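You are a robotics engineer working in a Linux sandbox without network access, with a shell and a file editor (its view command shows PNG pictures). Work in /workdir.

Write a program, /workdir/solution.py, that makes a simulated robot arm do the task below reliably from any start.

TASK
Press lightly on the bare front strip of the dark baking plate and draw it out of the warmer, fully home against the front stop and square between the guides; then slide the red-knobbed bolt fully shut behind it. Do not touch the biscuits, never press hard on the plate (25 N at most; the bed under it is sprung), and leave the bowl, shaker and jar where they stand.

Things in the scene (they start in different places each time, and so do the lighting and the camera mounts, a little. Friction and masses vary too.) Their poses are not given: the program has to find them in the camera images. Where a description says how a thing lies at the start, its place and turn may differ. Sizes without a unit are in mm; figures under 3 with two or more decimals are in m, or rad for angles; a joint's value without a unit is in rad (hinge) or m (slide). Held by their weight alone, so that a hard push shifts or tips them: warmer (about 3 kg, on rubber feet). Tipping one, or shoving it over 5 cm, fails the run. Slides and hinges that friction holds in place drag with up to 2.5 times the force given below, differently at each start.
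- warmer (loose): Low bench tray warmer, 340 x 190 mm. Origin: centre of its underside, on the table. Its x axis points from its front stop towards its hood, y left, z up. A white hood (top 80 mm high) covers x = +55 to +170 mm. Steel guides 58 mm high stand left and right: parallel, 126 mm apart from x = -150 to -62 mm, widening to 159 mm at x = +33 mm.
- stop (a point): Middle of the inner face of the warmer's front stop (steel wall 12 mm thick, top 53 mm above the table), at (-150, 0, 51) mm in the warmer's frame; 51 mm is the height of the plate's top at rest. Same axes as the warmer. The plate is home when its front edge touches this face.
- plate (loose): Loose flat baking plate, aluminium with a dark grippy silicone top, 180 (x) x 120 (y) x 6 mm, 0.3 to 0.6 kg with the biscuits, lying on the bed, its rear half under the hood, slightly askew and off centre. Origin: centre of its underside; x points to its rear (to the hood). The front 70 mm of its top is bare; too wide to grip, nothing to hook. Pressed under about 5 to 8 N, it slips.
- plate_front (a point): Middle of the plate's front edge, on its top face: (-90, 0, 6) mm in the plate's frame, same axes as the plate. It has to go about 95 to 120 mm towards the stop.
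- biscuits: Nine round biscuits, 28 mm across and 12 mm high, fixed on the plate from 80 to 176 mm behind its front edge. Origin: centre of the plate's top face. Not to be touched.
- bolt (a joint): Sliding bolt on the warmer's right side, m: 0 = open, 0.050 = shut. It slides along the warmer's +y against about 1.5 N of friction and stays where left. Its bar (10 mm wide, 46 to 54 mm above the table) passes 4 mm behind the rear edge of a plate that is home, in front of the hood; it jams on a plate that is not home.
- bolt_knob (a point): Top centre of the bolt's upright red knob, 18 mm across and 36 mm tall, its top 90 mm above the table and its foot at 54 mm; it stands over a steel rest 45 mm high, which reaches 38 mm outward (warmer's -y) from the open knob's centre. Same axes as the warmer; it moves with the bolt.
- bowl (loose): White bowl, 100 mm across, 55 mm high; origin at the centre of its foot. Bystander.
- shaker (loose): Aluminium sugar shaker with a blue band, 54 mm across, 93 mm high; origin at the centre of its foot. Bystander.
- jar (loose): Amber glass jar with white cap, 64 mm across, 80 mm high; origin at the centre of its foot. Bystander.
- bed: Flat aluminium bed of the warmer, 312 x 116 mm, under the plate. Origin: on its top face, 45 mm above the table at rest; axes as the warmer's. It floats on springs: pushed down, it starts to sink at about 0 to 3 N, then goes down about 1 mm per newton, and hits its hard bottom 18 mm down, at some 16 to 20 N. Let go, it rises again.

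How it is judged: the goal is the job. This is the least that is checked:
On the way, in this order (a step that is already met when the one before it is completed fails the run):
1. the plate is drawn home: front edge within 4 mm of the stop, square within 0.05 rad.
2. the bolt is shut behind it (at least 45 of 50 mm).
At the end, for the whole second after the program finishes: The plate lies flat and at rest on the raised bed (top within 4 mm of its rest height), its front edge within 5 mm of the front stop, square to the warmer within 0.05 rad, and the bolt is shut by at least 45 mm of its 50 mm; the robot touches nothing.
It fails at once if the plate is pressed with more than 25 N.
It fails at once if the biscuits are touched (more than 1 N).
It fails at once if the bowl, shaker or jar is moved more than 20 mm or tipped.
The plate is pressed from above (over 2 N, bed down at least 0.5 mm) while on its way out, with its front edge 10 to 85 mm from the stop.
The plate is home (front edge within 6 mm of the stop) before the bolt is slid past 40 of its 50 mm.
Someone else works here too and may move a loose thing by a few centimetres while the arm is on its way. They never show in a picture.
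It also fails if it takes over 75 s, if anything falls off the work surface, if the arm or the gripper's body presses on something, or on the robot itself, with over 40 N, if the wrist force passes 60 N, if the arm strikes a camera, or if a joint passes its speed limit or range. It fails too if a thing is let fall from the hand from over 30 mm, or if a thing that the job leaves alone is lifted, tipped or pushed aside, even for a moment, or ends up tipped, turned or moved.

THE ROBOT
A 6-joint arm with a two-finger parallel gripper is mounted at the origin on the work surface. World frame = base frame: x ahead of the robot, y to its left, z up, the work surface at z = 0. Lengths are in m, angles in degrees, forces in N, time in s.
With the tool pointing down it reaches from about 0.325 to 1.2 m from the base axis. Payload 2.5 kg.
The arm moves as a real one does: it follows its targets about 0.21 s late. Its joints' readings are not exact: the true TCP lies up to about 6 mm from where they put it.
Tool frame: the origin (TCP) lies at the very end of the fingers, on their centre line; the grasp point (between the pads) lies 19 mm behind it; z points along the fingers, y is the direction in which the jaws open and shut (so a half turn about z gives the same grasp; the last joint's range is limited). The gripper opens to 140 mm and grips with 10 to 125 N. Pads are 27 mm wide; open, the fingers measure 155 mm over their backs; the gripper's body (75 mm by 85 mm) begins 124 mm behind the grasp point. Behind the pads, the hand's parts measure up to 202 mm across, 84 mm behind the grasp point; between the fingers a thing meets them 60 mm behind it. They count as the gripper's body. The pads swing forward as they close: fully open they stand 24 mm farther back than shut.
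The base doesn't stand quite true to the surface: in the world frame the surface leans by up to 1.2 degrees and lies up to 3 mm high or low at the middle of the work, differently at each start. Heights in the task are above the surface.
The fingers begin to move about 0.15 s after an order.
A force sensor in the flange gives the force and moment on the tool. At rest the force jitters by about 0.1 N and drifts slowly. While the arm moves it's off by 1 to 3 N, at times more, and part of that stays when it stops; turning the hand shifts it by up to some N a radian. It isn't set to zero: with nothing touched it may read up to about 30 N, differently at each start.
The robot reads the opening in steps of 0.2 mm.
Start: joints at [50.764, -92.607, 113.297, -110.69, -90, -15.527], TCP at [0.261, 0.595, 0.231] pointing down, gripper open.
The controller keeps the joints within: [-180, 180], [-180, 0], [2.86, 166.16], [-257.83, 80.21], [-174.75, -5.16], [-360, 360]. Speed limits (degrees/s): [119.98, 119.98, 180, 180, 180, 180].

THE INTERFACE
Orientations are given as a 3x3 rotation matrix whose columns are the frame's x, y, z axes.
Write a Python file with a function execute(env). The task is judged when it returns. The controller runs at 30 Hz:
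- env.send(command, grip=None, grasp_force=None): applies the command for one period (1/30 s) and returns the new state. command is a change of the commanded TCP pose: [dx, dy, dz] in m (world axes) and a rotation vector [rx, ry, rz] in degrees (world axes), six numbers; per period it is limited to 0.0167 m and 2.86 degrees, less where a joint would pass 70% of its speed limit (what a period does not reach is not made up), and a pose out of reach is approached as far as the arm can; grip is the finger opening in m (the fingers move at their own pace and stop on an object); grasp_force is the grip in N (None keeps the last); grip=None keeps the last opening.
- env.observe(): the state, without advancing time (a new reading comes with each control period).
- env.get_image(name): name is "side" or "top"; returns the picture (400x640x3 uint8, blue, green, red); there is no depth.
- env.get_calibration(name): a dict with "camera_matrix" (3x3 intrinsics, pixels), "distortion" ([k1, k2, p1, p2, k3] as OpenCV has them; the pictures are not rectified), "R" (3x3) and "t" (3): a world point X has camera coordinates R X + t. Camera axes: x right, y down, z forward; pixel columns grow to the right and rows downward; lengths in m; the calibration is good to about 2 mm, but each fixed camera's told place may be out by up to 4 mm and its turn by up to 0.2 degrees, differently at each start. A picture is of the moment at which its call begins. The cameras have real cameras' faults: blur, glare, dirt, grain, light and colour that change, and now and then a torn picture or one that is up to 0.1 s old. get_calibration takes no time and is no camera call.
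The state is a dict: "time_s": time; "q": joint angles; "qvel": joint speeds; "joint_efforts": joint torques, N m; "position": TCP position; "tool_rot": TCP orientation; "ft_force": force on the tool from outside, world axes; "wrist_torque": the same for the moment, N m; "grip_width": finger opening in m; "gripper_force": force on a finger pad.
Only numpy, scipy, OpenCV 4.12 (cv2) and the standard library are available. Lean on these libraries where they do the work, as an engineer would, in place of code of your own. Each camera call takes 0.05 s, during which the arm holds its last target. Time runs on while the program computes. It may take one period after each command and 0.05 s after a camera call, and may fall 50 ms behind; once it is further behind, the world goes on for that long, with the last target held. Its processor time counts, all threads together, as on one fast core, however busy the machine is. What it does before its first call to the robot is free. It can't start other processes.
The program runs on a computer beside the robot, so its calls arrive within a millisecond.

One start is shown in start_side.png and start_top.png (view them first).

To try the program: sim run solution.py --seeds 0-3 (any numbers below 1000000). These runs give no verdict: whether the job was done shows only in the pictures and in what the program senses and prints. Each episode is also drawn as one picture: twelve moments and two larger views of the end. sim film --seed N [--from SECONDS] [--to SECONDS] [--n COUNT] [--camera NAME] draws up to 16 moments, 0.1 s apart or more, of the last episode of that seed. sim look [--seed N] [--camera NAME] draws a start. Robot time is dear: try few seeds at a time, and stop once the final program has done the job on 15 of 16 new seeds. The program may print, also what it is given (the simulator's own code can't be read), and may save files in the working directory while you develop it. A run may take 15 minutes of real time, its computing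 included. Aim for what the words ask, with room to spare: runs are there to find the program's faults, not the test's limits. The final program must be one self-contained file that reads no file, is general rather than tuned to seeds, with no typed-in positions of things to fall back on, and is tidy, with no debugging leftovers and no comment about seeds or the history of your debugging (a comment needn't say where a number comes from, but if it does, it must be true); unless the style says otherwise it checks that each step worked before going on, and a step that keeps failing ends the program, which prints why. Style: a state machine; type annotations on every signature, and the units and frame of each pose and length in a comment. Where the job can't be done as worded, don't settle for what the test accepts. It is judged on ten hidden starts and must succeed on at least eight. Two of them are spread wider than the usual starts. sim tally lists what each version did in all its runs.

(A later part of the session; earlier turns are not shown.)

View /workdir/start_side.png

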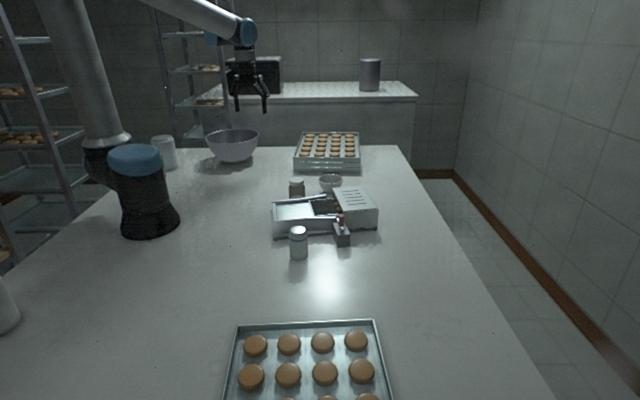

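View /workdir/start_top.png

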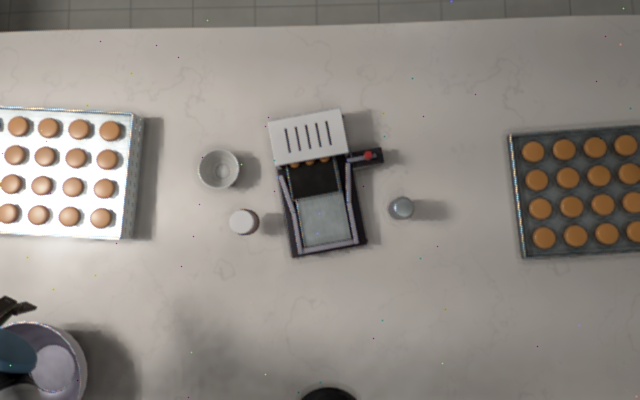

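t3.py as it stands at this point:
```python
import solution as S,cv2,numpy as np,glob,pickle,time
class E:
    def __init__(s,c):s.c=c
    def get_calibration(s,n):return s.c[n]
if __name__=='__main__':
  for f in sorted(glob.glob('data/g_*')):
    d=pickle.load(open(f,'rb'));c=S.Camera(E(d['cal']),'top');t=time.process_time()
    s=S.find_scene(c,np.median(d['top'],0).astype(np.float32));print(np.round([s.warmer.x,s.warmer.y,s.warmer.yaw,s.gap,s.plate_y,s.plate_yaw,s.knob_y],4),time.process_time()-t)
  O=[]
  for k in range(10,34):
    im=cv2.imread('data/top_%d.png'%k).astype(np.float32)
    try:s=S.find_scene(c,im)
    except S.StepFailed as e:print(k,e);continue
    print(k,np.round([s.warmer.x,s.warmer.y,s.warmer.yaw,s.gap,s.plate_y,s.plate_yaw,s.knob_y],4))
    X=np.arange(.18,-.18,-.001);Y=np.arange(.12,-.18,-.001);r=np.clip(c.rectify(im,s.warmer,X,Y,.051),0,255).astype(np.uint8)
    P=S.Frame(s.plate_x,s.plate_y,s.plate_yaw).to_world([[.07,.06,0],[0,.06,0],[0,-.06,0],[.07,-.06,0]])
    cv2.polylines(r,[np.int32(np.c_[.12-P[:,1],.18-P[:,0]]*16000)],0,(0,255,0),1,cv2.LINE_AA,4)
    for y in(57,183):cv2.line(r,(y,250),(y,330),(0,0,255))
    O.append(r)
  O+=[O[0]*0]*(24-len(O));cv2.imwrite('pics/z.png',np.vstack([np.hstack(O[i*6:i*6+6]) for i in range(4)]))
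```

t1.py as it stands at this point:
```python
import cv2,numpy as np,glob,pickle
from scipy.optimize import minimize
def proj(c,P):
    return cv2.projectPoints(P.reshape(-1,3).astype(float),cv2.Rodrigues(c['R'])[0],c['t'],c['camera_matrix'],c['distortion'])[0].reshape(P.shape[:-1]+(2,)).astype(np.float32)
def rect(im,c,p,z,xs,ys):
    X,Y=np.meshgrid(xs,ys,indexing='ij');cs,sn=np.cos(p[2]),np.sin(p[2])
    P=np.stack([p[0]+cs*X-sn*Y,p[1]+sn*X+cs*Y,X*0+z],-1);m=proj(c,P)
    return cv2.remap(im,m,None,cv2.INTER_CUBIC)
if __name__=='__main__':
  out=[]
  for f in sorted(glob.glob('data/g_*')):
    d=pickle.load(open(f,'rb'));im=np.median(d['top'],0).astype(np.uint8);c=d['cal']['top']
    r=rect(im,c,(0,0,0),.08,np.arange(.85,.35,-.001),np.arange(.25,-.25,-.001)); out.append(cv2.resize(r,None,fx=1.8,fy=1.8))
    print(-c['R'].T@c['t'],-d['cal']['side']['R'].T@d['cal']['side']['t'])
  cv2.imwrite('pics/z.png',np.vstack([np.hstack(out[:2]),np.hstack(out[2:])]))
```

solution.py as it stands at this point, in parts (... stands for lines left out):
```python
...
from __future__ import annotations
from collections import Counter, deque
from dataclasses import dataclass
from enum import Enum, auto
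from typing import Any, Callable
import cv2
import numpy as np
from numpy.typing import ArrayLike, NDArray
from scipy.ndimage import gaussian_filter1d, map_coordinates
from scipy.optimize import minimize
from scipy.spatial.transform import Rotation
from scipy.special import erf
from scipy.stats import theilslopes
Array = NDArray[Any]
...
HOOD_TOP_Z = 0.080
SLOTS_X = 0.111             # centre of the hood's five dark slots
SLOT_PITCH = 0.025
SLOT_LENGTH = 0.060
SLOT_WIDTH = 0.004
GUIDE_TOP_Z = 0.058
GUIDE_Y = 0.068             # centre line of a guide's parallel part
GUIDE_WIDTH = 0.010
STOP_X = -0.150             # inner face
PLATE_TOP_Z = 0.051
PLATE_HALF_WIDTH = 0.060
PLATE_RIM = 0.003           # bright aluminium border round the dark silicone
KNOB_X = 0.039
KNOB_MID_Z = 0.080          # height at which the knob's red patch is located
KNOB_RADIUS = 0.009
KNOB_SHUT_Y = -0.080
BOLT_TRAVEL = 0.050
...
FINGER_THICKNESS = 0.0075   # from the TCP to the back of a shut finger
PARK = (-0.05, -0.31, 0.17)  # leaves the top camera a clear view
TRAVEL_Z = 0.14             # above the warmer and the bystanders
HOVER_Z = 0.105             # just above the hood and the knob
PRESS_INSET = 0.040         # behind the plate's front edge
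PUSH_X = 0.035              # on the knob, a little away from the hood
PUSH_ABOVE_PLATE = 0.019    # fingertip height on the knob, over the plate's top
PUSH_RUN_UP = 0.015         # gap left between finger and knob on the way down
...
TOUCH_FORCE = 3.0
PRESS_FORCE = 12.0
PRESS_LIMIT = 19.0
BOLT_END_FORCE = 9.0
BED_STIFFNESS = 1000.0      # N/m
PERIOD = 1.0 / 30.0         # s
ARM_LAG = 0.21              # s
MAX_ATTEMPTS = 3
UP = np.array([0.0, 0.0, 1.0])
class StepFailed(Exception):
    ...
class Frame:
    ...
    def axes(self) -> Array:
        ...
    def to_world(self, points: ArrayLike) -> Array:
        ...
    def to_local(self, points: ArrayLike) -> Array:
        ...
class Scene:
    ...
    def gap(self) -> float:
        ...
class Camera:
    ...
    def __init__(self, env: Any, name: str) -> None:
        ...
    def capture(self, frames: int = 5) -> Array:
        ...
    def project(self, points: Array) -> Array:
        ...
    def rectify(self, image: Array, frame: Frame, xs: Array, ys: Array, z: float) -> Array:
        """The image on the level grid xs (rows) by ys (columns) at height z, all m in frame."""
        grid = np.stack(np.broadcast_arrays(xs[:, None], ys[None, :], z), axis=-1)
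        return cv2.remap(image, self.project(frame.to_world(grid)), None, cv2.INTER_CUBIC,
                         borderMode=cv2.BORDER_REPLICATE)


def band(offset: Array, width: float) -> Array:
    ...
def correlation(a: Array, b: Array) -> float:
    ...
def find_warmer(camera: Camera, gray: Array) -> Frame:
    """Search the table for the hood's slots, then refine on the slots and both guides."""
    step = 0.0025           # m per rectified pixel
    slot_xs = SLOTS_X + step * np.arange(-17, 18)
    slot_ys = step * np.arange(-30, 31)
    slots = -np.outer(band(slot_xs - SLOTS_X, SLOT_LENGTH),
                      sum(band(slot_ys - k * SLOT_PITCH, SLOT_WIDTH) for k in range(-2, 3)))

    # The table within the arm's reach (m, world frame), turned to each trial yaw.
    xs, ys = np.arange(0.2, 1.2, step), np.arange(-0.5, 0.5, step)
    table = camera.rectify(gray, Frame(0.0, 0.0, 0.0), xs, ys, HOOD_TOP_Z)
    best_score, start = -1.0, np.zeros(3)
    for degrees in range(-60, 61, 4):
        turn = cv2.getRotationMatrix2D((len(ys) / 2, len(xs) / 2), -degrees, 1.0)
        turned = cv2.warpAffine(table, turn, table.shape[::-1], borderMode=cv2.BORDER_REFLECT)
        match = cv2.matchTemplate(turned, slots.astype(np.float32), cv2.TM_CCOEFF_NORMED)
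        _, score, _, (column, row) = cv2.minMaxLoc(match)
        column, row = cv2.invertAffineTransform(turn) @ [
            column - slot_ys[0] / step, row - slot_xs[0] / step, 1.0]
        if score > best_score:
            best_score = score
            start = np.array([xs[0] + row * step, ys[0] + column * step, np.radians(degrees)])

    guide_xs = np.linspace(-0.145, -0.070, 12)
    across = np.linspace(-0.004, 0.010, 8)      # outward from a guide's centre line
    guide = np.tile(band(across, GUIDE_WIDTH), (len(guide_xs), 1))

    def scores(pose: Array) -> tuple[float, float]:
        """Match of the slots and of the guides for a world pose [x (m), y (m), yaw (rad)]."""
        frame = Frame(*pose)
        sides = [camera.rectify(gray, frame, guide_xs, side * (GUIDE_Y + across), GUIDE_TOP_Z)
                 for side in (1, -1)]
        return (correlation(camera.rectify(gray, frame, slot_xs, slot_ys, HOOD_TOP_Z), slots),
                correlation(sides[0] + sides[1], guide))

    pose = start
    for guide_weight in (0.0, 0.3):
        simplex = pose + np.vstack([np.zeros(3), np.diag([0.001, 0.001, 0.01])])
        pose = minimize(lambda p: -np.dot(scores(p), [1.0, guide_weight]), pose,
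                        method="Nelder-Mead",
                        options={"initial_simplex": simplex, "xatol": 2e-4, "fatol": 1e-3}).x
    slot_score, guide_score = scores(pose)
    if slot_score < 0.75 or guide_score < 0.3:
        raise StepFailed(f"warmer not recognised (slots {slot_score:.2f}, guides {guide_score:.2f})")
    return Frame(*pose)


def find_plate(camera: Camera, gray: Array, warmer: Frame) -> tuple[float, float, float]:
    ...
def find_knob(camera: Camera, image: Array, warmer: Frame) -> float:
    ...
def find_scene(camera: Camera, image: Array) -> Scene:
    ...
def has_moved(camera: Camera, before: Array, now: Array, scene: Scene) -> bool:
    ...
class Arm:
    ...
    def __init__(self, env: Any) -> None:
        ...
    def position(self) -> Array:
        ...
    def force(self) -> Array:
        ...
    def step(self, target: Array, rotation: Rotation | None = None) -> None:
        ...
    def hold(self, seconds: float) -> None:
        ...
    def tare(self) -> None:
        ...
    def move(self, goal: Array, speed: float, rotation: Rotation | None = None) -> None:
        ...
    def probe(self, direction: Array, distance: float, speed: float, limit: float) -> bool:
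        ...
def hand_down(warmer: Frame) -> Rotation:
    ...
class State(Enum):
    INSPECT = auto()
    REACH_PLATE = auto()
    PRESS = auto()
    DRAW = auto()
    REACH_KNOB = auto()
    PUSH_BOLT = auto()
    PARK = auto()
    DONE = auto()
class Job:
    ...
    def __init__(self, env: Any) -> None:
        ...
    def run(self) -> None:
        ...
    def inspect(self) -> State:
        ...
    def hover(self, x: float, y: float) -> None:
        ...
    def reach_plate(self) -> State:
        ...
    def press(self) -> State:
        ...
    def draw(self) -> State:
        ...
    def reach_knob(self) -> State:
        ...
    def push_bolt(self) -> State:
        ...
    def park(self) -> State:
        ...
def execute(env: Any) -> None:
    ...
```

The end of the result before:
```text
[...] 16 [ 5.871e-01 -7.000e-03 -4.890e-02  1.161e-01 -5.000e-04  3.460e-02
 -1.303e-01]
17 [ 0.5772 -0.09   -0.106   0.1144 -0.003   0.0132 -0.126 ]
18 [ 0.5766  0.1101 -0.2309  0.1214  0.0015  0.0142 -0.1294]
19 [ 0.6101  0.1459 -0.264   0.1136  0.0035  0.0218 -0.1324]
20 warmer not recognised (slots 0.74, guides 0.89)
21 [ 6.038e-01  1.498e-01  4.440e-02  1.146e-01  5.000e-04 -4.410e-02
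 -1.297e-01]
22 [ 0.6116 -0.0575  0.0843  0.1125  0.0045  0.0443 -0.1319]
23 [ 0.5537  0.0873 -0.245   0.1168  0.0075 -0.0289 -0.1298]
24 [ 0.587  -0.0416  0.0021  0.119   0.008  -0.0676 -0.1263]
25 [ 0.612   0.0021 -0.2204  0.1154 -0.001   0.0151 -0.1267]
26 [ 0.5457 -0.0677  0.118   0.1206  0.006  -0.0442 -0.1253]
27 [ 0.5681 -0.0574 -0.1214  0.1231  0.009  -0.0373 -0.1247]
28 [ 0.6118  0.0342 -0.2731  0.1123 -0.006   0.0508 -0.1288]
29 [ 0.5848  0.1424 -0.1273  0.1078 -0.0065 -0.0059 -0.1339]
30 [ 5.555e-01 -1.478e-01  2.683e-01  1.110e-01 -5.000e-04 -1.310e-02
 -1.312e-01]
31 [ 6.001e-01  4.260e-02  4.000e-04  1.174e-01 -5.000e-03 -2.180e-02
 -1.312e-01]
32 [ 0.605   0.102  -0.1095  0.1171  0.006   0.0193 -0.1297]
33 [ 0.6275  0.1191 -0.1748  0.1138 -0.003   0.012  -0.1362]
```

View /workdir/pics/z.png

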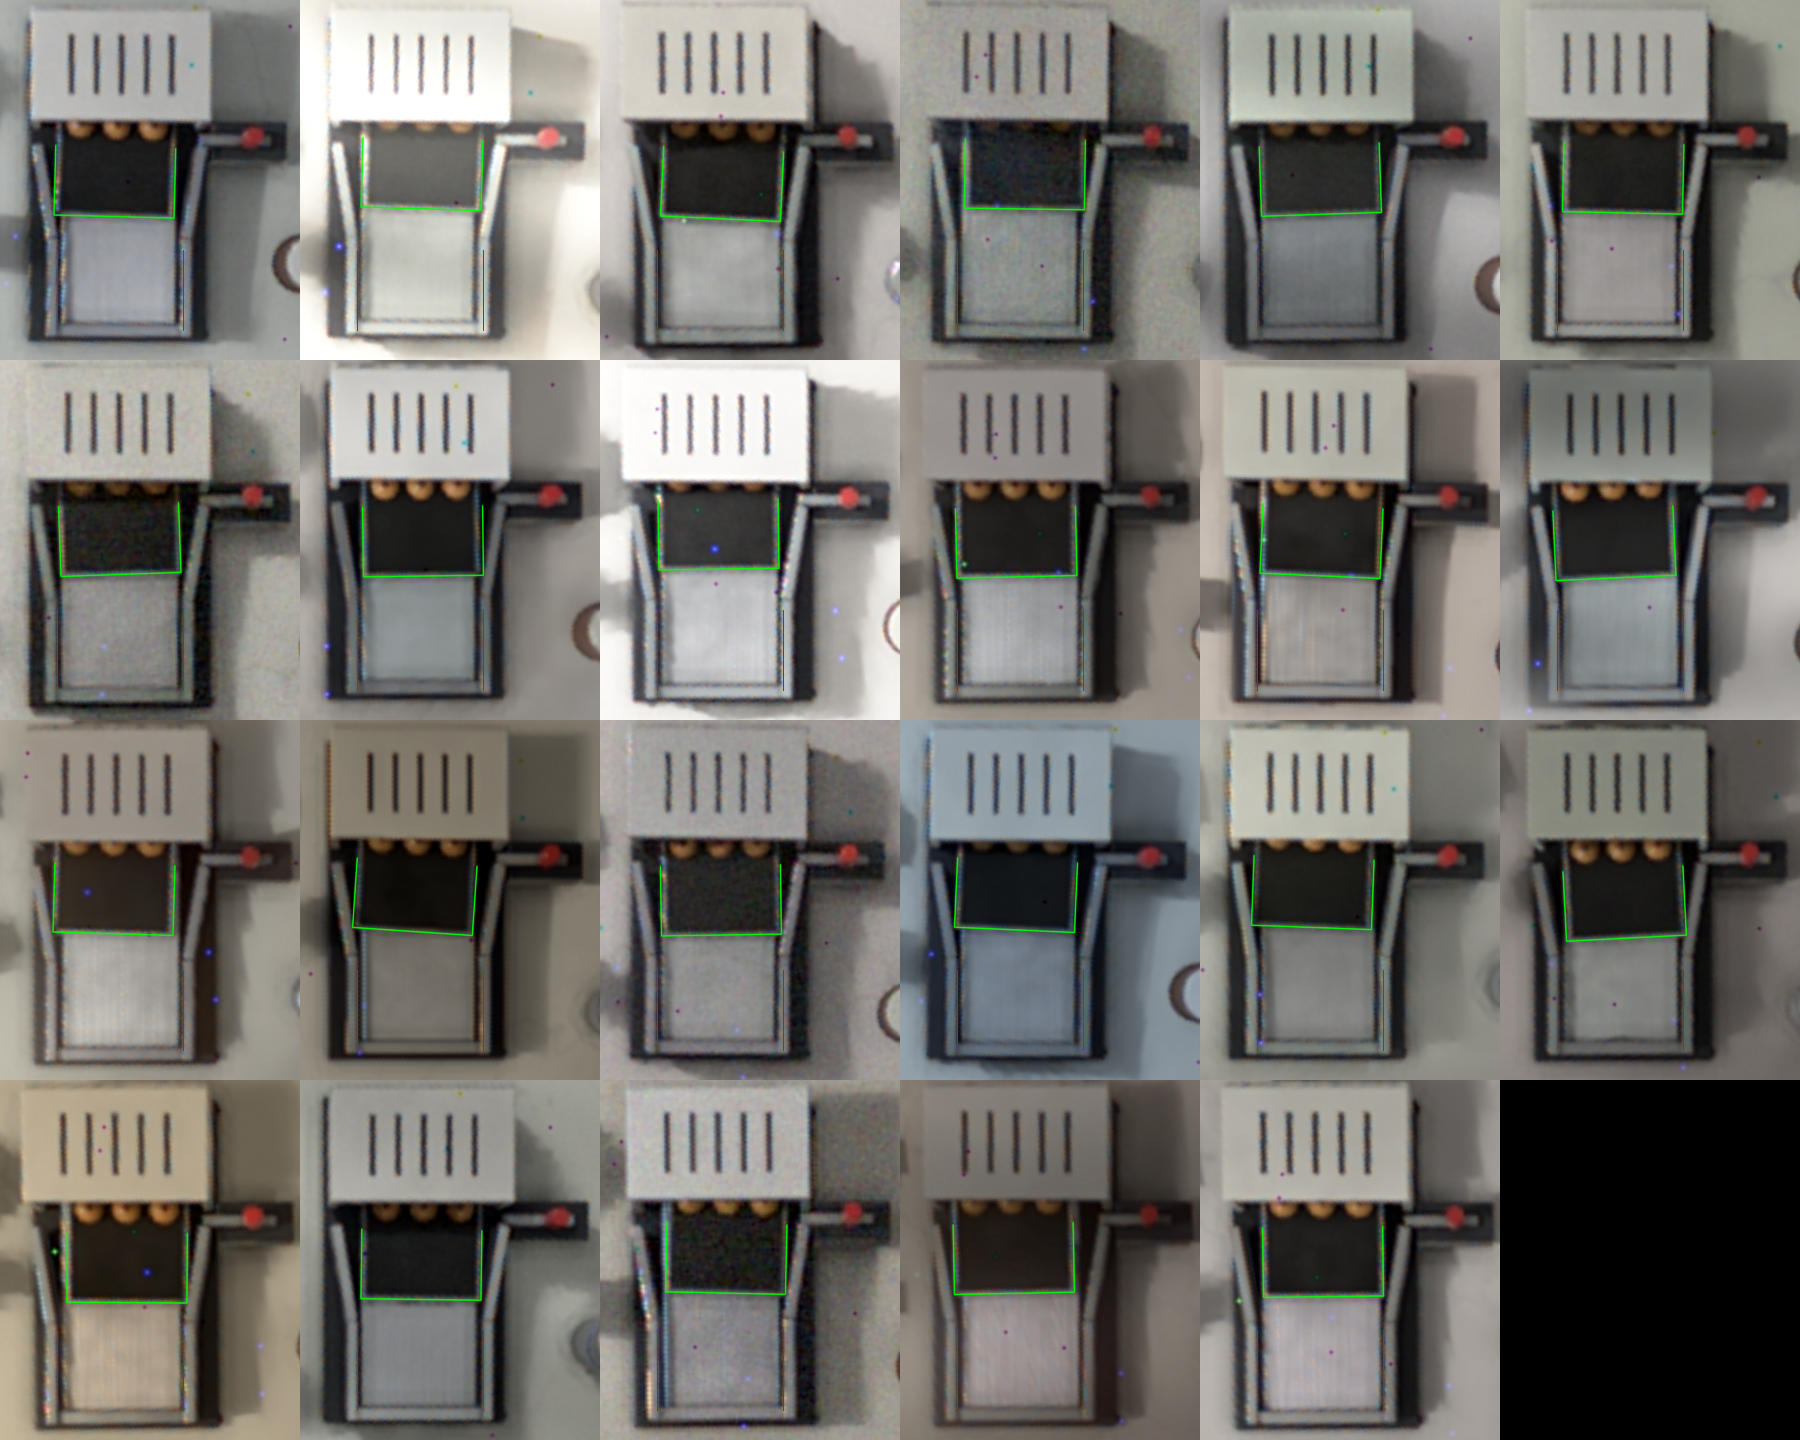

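```bash
cd /workdir; python3 - <<'E'
s=open('solution.py').read()
a=s.index('        """The image on the level grid xs');b=s.index('def band(')
s=s[:a]+'''        """The image on the even, level grid xs (rows) by ys (columns) at height z (m, in frame)."""
        c, axes = self.calibration, frame.axes
        grid_to_camera = np.column_stack([
            c["R"] @ axes[:, 1] * (ys[1] - ys[0]), c["R"] @ axes[:, 0] * (xs[1] - xs[0]),
            c["R"] @ frame.to_world([xs[0], ys[0], z]) + c["t"]])
        maps = cv2.initUndistortRectifyMap(
            c["camera_matrix"], c["distortion"], np.linalg.inv(grid_to_camera), np.eye(3),
            (len(ys), len(xs)), cv2.CV_32FC1)
        return cv2.remap(image, *maps, cv2.INTER_CUBIC, borderMode=cv2.BORDER_REPLICATE)


'''+s[b:]
s=s.replace('''    # The table within the arm's reach''','''    # Dividing by the closing keeps thin dark lines and removes uneven light.
    lines = (gray + 5) / (cv2.morphologyEx(gray, cv2.MORPH_CLOSE, np.ones((7, 7))) + 5)

    # The table within the arm's reach''')
s=s.replace('camera.rectify(gray, Frame(0.0','camera.rectify(lines, Frame(0.0').replace('camera.rectify(gray, frame, slot_xs','camera.rectify(lines, frame, slot_xs')
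open('solution.py','w').write(s)
E
python3 t3.py | cut -c1-100; cat solution.py rec.txt > dev.py; sim run dev.py --seeds 0-1
```

```text
[ 0.5745  0.0207  0.2678  0.1116  0.     -0.0154 -0.1334] 0.8469905039999999
[ 0.591   0.0257  0.0526  0.1084  0.003  -0.0393 -0.1288] 0.9441373369999999
[ 0.607  -0.0699 -0.2893  0.1171  0.005   0.0245 -0.134 ] 0.9173846620000004
[ 0.6055 -0.1295 -0.2416  0.115   0.009  -0.0558 -0.1303] 0.9071818250000003
10 [ 0.5478 -0.0843  0.0995  0.1141  0.0065 -0.0284 -0.1281]
11 [ 0.5624 -0.0526  0.1943  0.1217 -0.001  -0.0304 -0.1246]
12 [ 6.335e-01  1.625e-01 -2.073e-01  1.118e-01  5.000e-04 -5.020e-02
 -1.299e-01]
13 [ 0.5967  0.0964  0.084   0.1218 -0.004  -0.0141 -0.1317]
14 [ 5.477e-01 -1.208e-01  2.101e-01  1.166e-01 -5.000e-04  3.230e-02
 -1.277e-01]
15 [ 0.5775  0.0433 -0.2416  0.1176 -0.002  -0.023  -0.1262]
16 [ 5.871e-01 -7.100e-03 -4.830e-02  1.161e-01 -5.000e-04  3.480e-02
 -1.303e-01]
17 [ 0.5772 -0.09   -0.1062  0.1145 -0.003   0.0158 -0.126 ]
18 [ 0.5766  0.1101 -0.2308  0.1214  0.0015  0.0145 -0.1294]
19 [ 0.6101  0.146  -0.2646  0.1136  0.0035  0.0219 -0.1325]
20 [ 0.55    0.016  -0.1381  0.1232 -0.0025 -0.0183 -0.128 ]
21 [ 0.6036  0.1499  0.0438  0.1147  0.     -0.0415 -0.1297]
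22 [ 0.6095 -0.0578  0.0852  0.1146  0.0045  0.0418 -0.1318]
23 [ 0.5537  0.0873 -0.2444  0.1167  0.0075 -0.029  -0.1297]
24 [ 0.5869 -0.0416  0.002   0.1191  0.008  -0.0677 -0.1263]
25 [ 0.6118  0.0021 -0.2204  0.1156 -0.001   0.0151 -0.1266]
26 [ 0.5456 -0.0677  0.1183  0.1208  0.006  -0.0421 -0.1253]
27 [ 0.5681 -0.0573 -0.1219  0.1231  0.009  -0.0368 -0.1247]
28 [ 0.6119  0.0342 -0.273   0.1122 -0.006   0.0507 -0.1288]
29 [ 0.5846  0.1425 -0.1277  0.1081 -0.0065 -0.0086 -0.1339]
30 [ 5.552e-01 -1.479e-01  2.683e-01  1.114e-01 -5.000e-04 -1.490e-02
 -1.313e-01]
31 [ 6.002e-01  4.260e-02  2.000e-04  1.172e-01 -4.500e-03 -2.410e-02
 -1.313e-01]
32 [ 0.6056  0.1018 -0.1093  0.1163  0.006   0.019  -0.1296]
33 [ 0.6273  0.119  -0.1733  0.114  -0.003   0.0027 -0.1361]
seed 0: ran (34.96 s, 0.53 s of it while the program computed)
  peaks (forces smoothed over 0.04 s; joint_speed as a share of its limit): {'wrist_N': 17.06, 'joint_speed': 0.37}
  printed:
    0.0 State.INSPECT
    Scene(warmer=Frame(x=np.float64(0.6070982459040616), y=np.float64(-0.06980454072290279), yaw=np.float64(-0.2898862911868131)), plate_x=-0.032913209095171, plate_y=0.005000000000000022, plate_yaw=0.025123639069259802, knob_y=-0.13409150326797384)
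    0.0 State.REACH_PLATE
    4.2 State.PRESS
    plate_z 0.05221448720584617 [ 0.61567993 -0.06600401  0.03992993] [-5.47370558  2.5892592  12.10920416]
    10.6 State.DRAW
    19.3 State.PARK
    21.5 State.INSPECT
    Scene(warmer=Frame(x=np.float64(0.6070434934009206), y=np.float64(-0.06994928752632684), yaw=np.float64(-0.2885456456015903)), plate_x=-0.14854404008438812, plate_y=-0.001499999999999984, plate_yaw=0.01845781918794682, knob_y=-0.13380757097791796)
    21.5 State.REACH_KNOB
    23.4 State.PUSH_BOLT
    bolt True [ 0.03512335 -0.09808733  0.07108743]
    31.3 State.PARK
    33.0 State.INSPECT
    Scene(warmer=Frame(x=np.float64(0.6070282761646512), y=np.float64(-0.0699522682902112), yaw=np.float64(-0.28844065638642136)), plate_x=-0.14850819268635726, plate_y=-0.001499999999999984, plate_yaw=0.01680573130183991, knob_y=-0.08392361111111105)
    /workdir/data/r_16246000079.pkl
seed 1: ran (35.42 s, 0.38 s of it while the program computed)
  peaks (forces smoothed over 0.04 s; joint_speed as a share of its limit): {'wrist_N': 17.91, 'joint_speed': 0.37}
  printed:
    0.0 State.INSPECT
    Scene(warmer=Frame(x=np.float64(0.5744478581525837), y=np.float64(0.020746670368621895), yaw=np.float64(0.2677483579518446)), plate_x=-0.03841249999999987, plate_y=-0.0004999999999999831, plate_yaw=-0.015411344233556595, knob_y=-0.1333698630136986)
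    0.0 State.REACH_PLATE
    3.8 State.PRESS
    plate_z 0.05106916562921842 [0.57621766 0.02004501 0.03843165] [-6.53381467  0.48857605 11.50322328]
    10.3 State.DRAW
    18.8 State.PARK
    21.0 State.INSPECT
    Scene(warmer=Frame(x=np.float64(0.5744508129352885), y=np.float64(0.020716411160935207), yaw=np.float64(0.2677798551406378)), plate_x=-0.14772260900140646, plate_y=-0.001499999999999984, plate_yaw=0.002390994037199958, knob_y=-0.13324884792626726)
    21.0 State.REACH_KNOB
    22.9 State.PUSH_BOLT
    bolt True [ 0.03489828 -0.10192284  0.07015707]
    30.1 State.PARK
    31.8 State.INSPECT
    Scene(warmer=Frame(x=np.float64(0.574519342192372), y=np.float64(0.020559067488191238), yaw=np.float64(0.26943338732707844)), plate_x=-0.14773761134552268, plate_y=-0.0009999999999999835, plate_yaw=-0.00022269104179412034, knob_y=-0.08465938864628815)
    31.8 State.REACH_KNOB
    /workdir/data/r_16253042917.pkl
seed 0 drawn, picture: /workdir/pics/film_6_0.png
seed 1 drawn, picture: /workdir/pics/film_6_1.png
2 run
```

View /workdir/pics/film_6_0.png

```bash
cd /workdir; python3 -c "import matplotlib" ; cat > pl.py <<'E'
import sys,pickle,numpy as np,cv2,solution as S
from t3 import E
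rows=[]
for f in sys.argv[1:]:
    L=pickle.load(open(f,'rb'));c=S.Camera(E(L['cal']),'top')
    tops=[i for n,t,i in L['im'] if n=='top']
    sc=S.find_scene(c,np.median(tops[-5:],0).astype(np.float32));W=sc.warmer
    t=np.array([s['time_s'] for s,_,_ in L['s']]);P=W.to_local([s['position'] for s,_,_ in L['s']]);F=np.array([s['ft_force'] for s,_,_ in L['s']])@W.axes
    ph=[p for _,_,p in L['s']];i0=ph.index('press')+14;F=F-F[i0-5:i0].mean(0)
    im=np.full((520,1900,3),255,np.uint8);X=lambda t:(t-3)*1900/(tm-3);tm=t[-1]
    for v in range(-15,20,5):cv2.line(im,(0,260-v*14),(1900,260-v*14),(200,)*3 if v else (0,0,0));cv2.putText(im,str(v),(0,260-v*14),0,.5,(0,0,0))
    for k in range(3,int(tm)):cv2.line(im,(int(X(k)),0),(int(X(k)),520),(230,)*3);cv2.putText(im,str(k),(int(X(k)),515),0,.4,(0,0,0))
    for k,col in enumerate([(0,0,255),(0,160,0),(255,0,0)]):
        cv2.polylines(im,[np.int32(np.c_[X(t),260-F[:,k]*14])],0,col,2)
        cv2.polylines(im,[np.int32(np.c_[X(t),260-P[:,k]*1400])],0,col,1)
    rows.append(im)
cv2.imwrite('pics/z.png',np.vstack(rows))
E
python3 pl.py data/r_*; python3 - <<'E'
import pickle,glob,numpy as np,cv2
R=[]
for f in sorted(glob.glob('data/r_*')):
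    L=pickle.load(open(f,'rb'));print([(n[0],round(t,1)) for n,t,i in L['im']]);I=[i for n,t,i in L['im']]
    R.append(np.hstack([I[8],I[9],I[16]]));R.append(np.hstack([I[20],I[21],I[28]]))
cv2.imwrite('pics/z2.png',np.vstack(R))
E
```

View /workdir/pics/z.png

View /workdir/pics/z2.png

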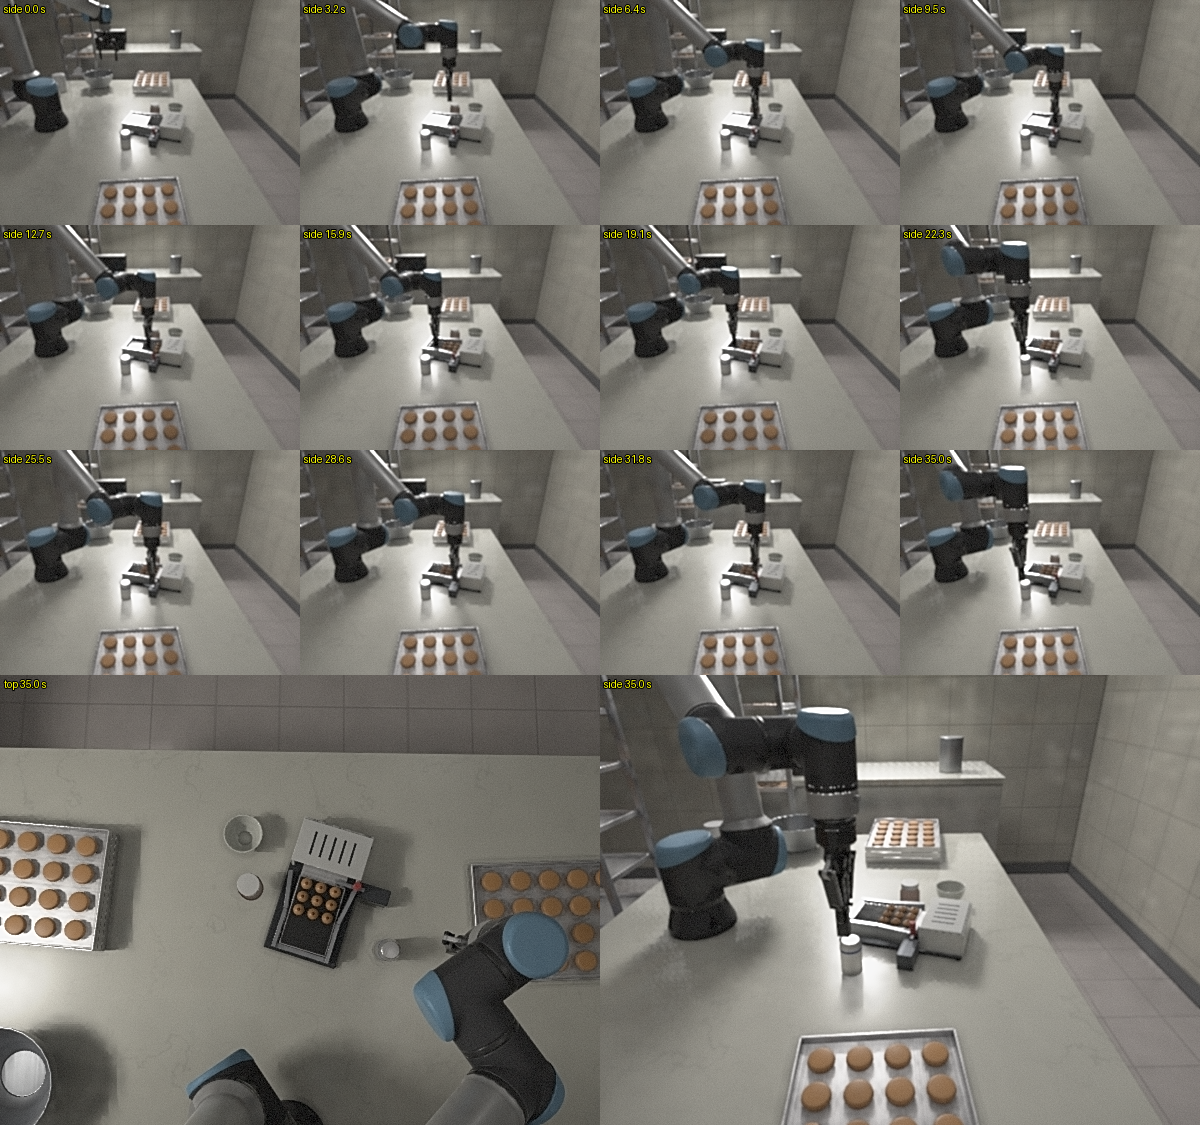

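```text
[('s', 0.1), ('s', 0.1), ('s', 0.1), ('t', 0.2), ('t', 0.2), ('t', 0.3), ('t', 0.3), ('t', 0.4), ('t', 4.3), ('s', 4.3), ('s', 4.4), ('s', 4.4), ('s', 21.6), ('s', 21.6), ('s', 21.7), ('t', 21.7), ('t', 21.8), ('t', 21.8), ('t', 21.9), ('t', 21.9), ('t', 23.5), ('s', 23.5), ('s', 23.6), ('s', 23.6), ('s', 33.1), ('s', 33.1), ('s', 33.2), ('t', 33.2), ('t', 33.3), ('t', 33.3), ('t', 33.4), ('t', 33.4)]
[('s', 0.1), ('s', 0.1), ('s', 0.1), ('t', 0.2), ('t', 0.2), ('t', 0.3), ('t', 0.3), ('t', 0.4), ('t', 3.8), ('s', 3.9), ('s', 3.9), ('s', 4.0), ('s', 21.1), ('s', 21.1), ('s', 21.1), ('t', 21.2), ('t', 21.2), ('t', 21.3), ('t', 21.4), ('t', 21.4), ('t', 22.9), ('s', 23.0), ('s', 23.1), ('s', 23.1), ('s', 31.9), ('s', 31.9), ('s', 32.0), ('t', 32.0), ('t', 32.1), ('t', 32.1), ('t', 32.2), ('t', 32.2), ('t', 34.0), ('s', 34.0), ('s', 34.1), ('s', 34.1)]
Traceback (most recent call last):
  File "<string>", line 1, in <module>
    import matplotlib
ModuleNotFoundError: No module named 'matplotlib'
```

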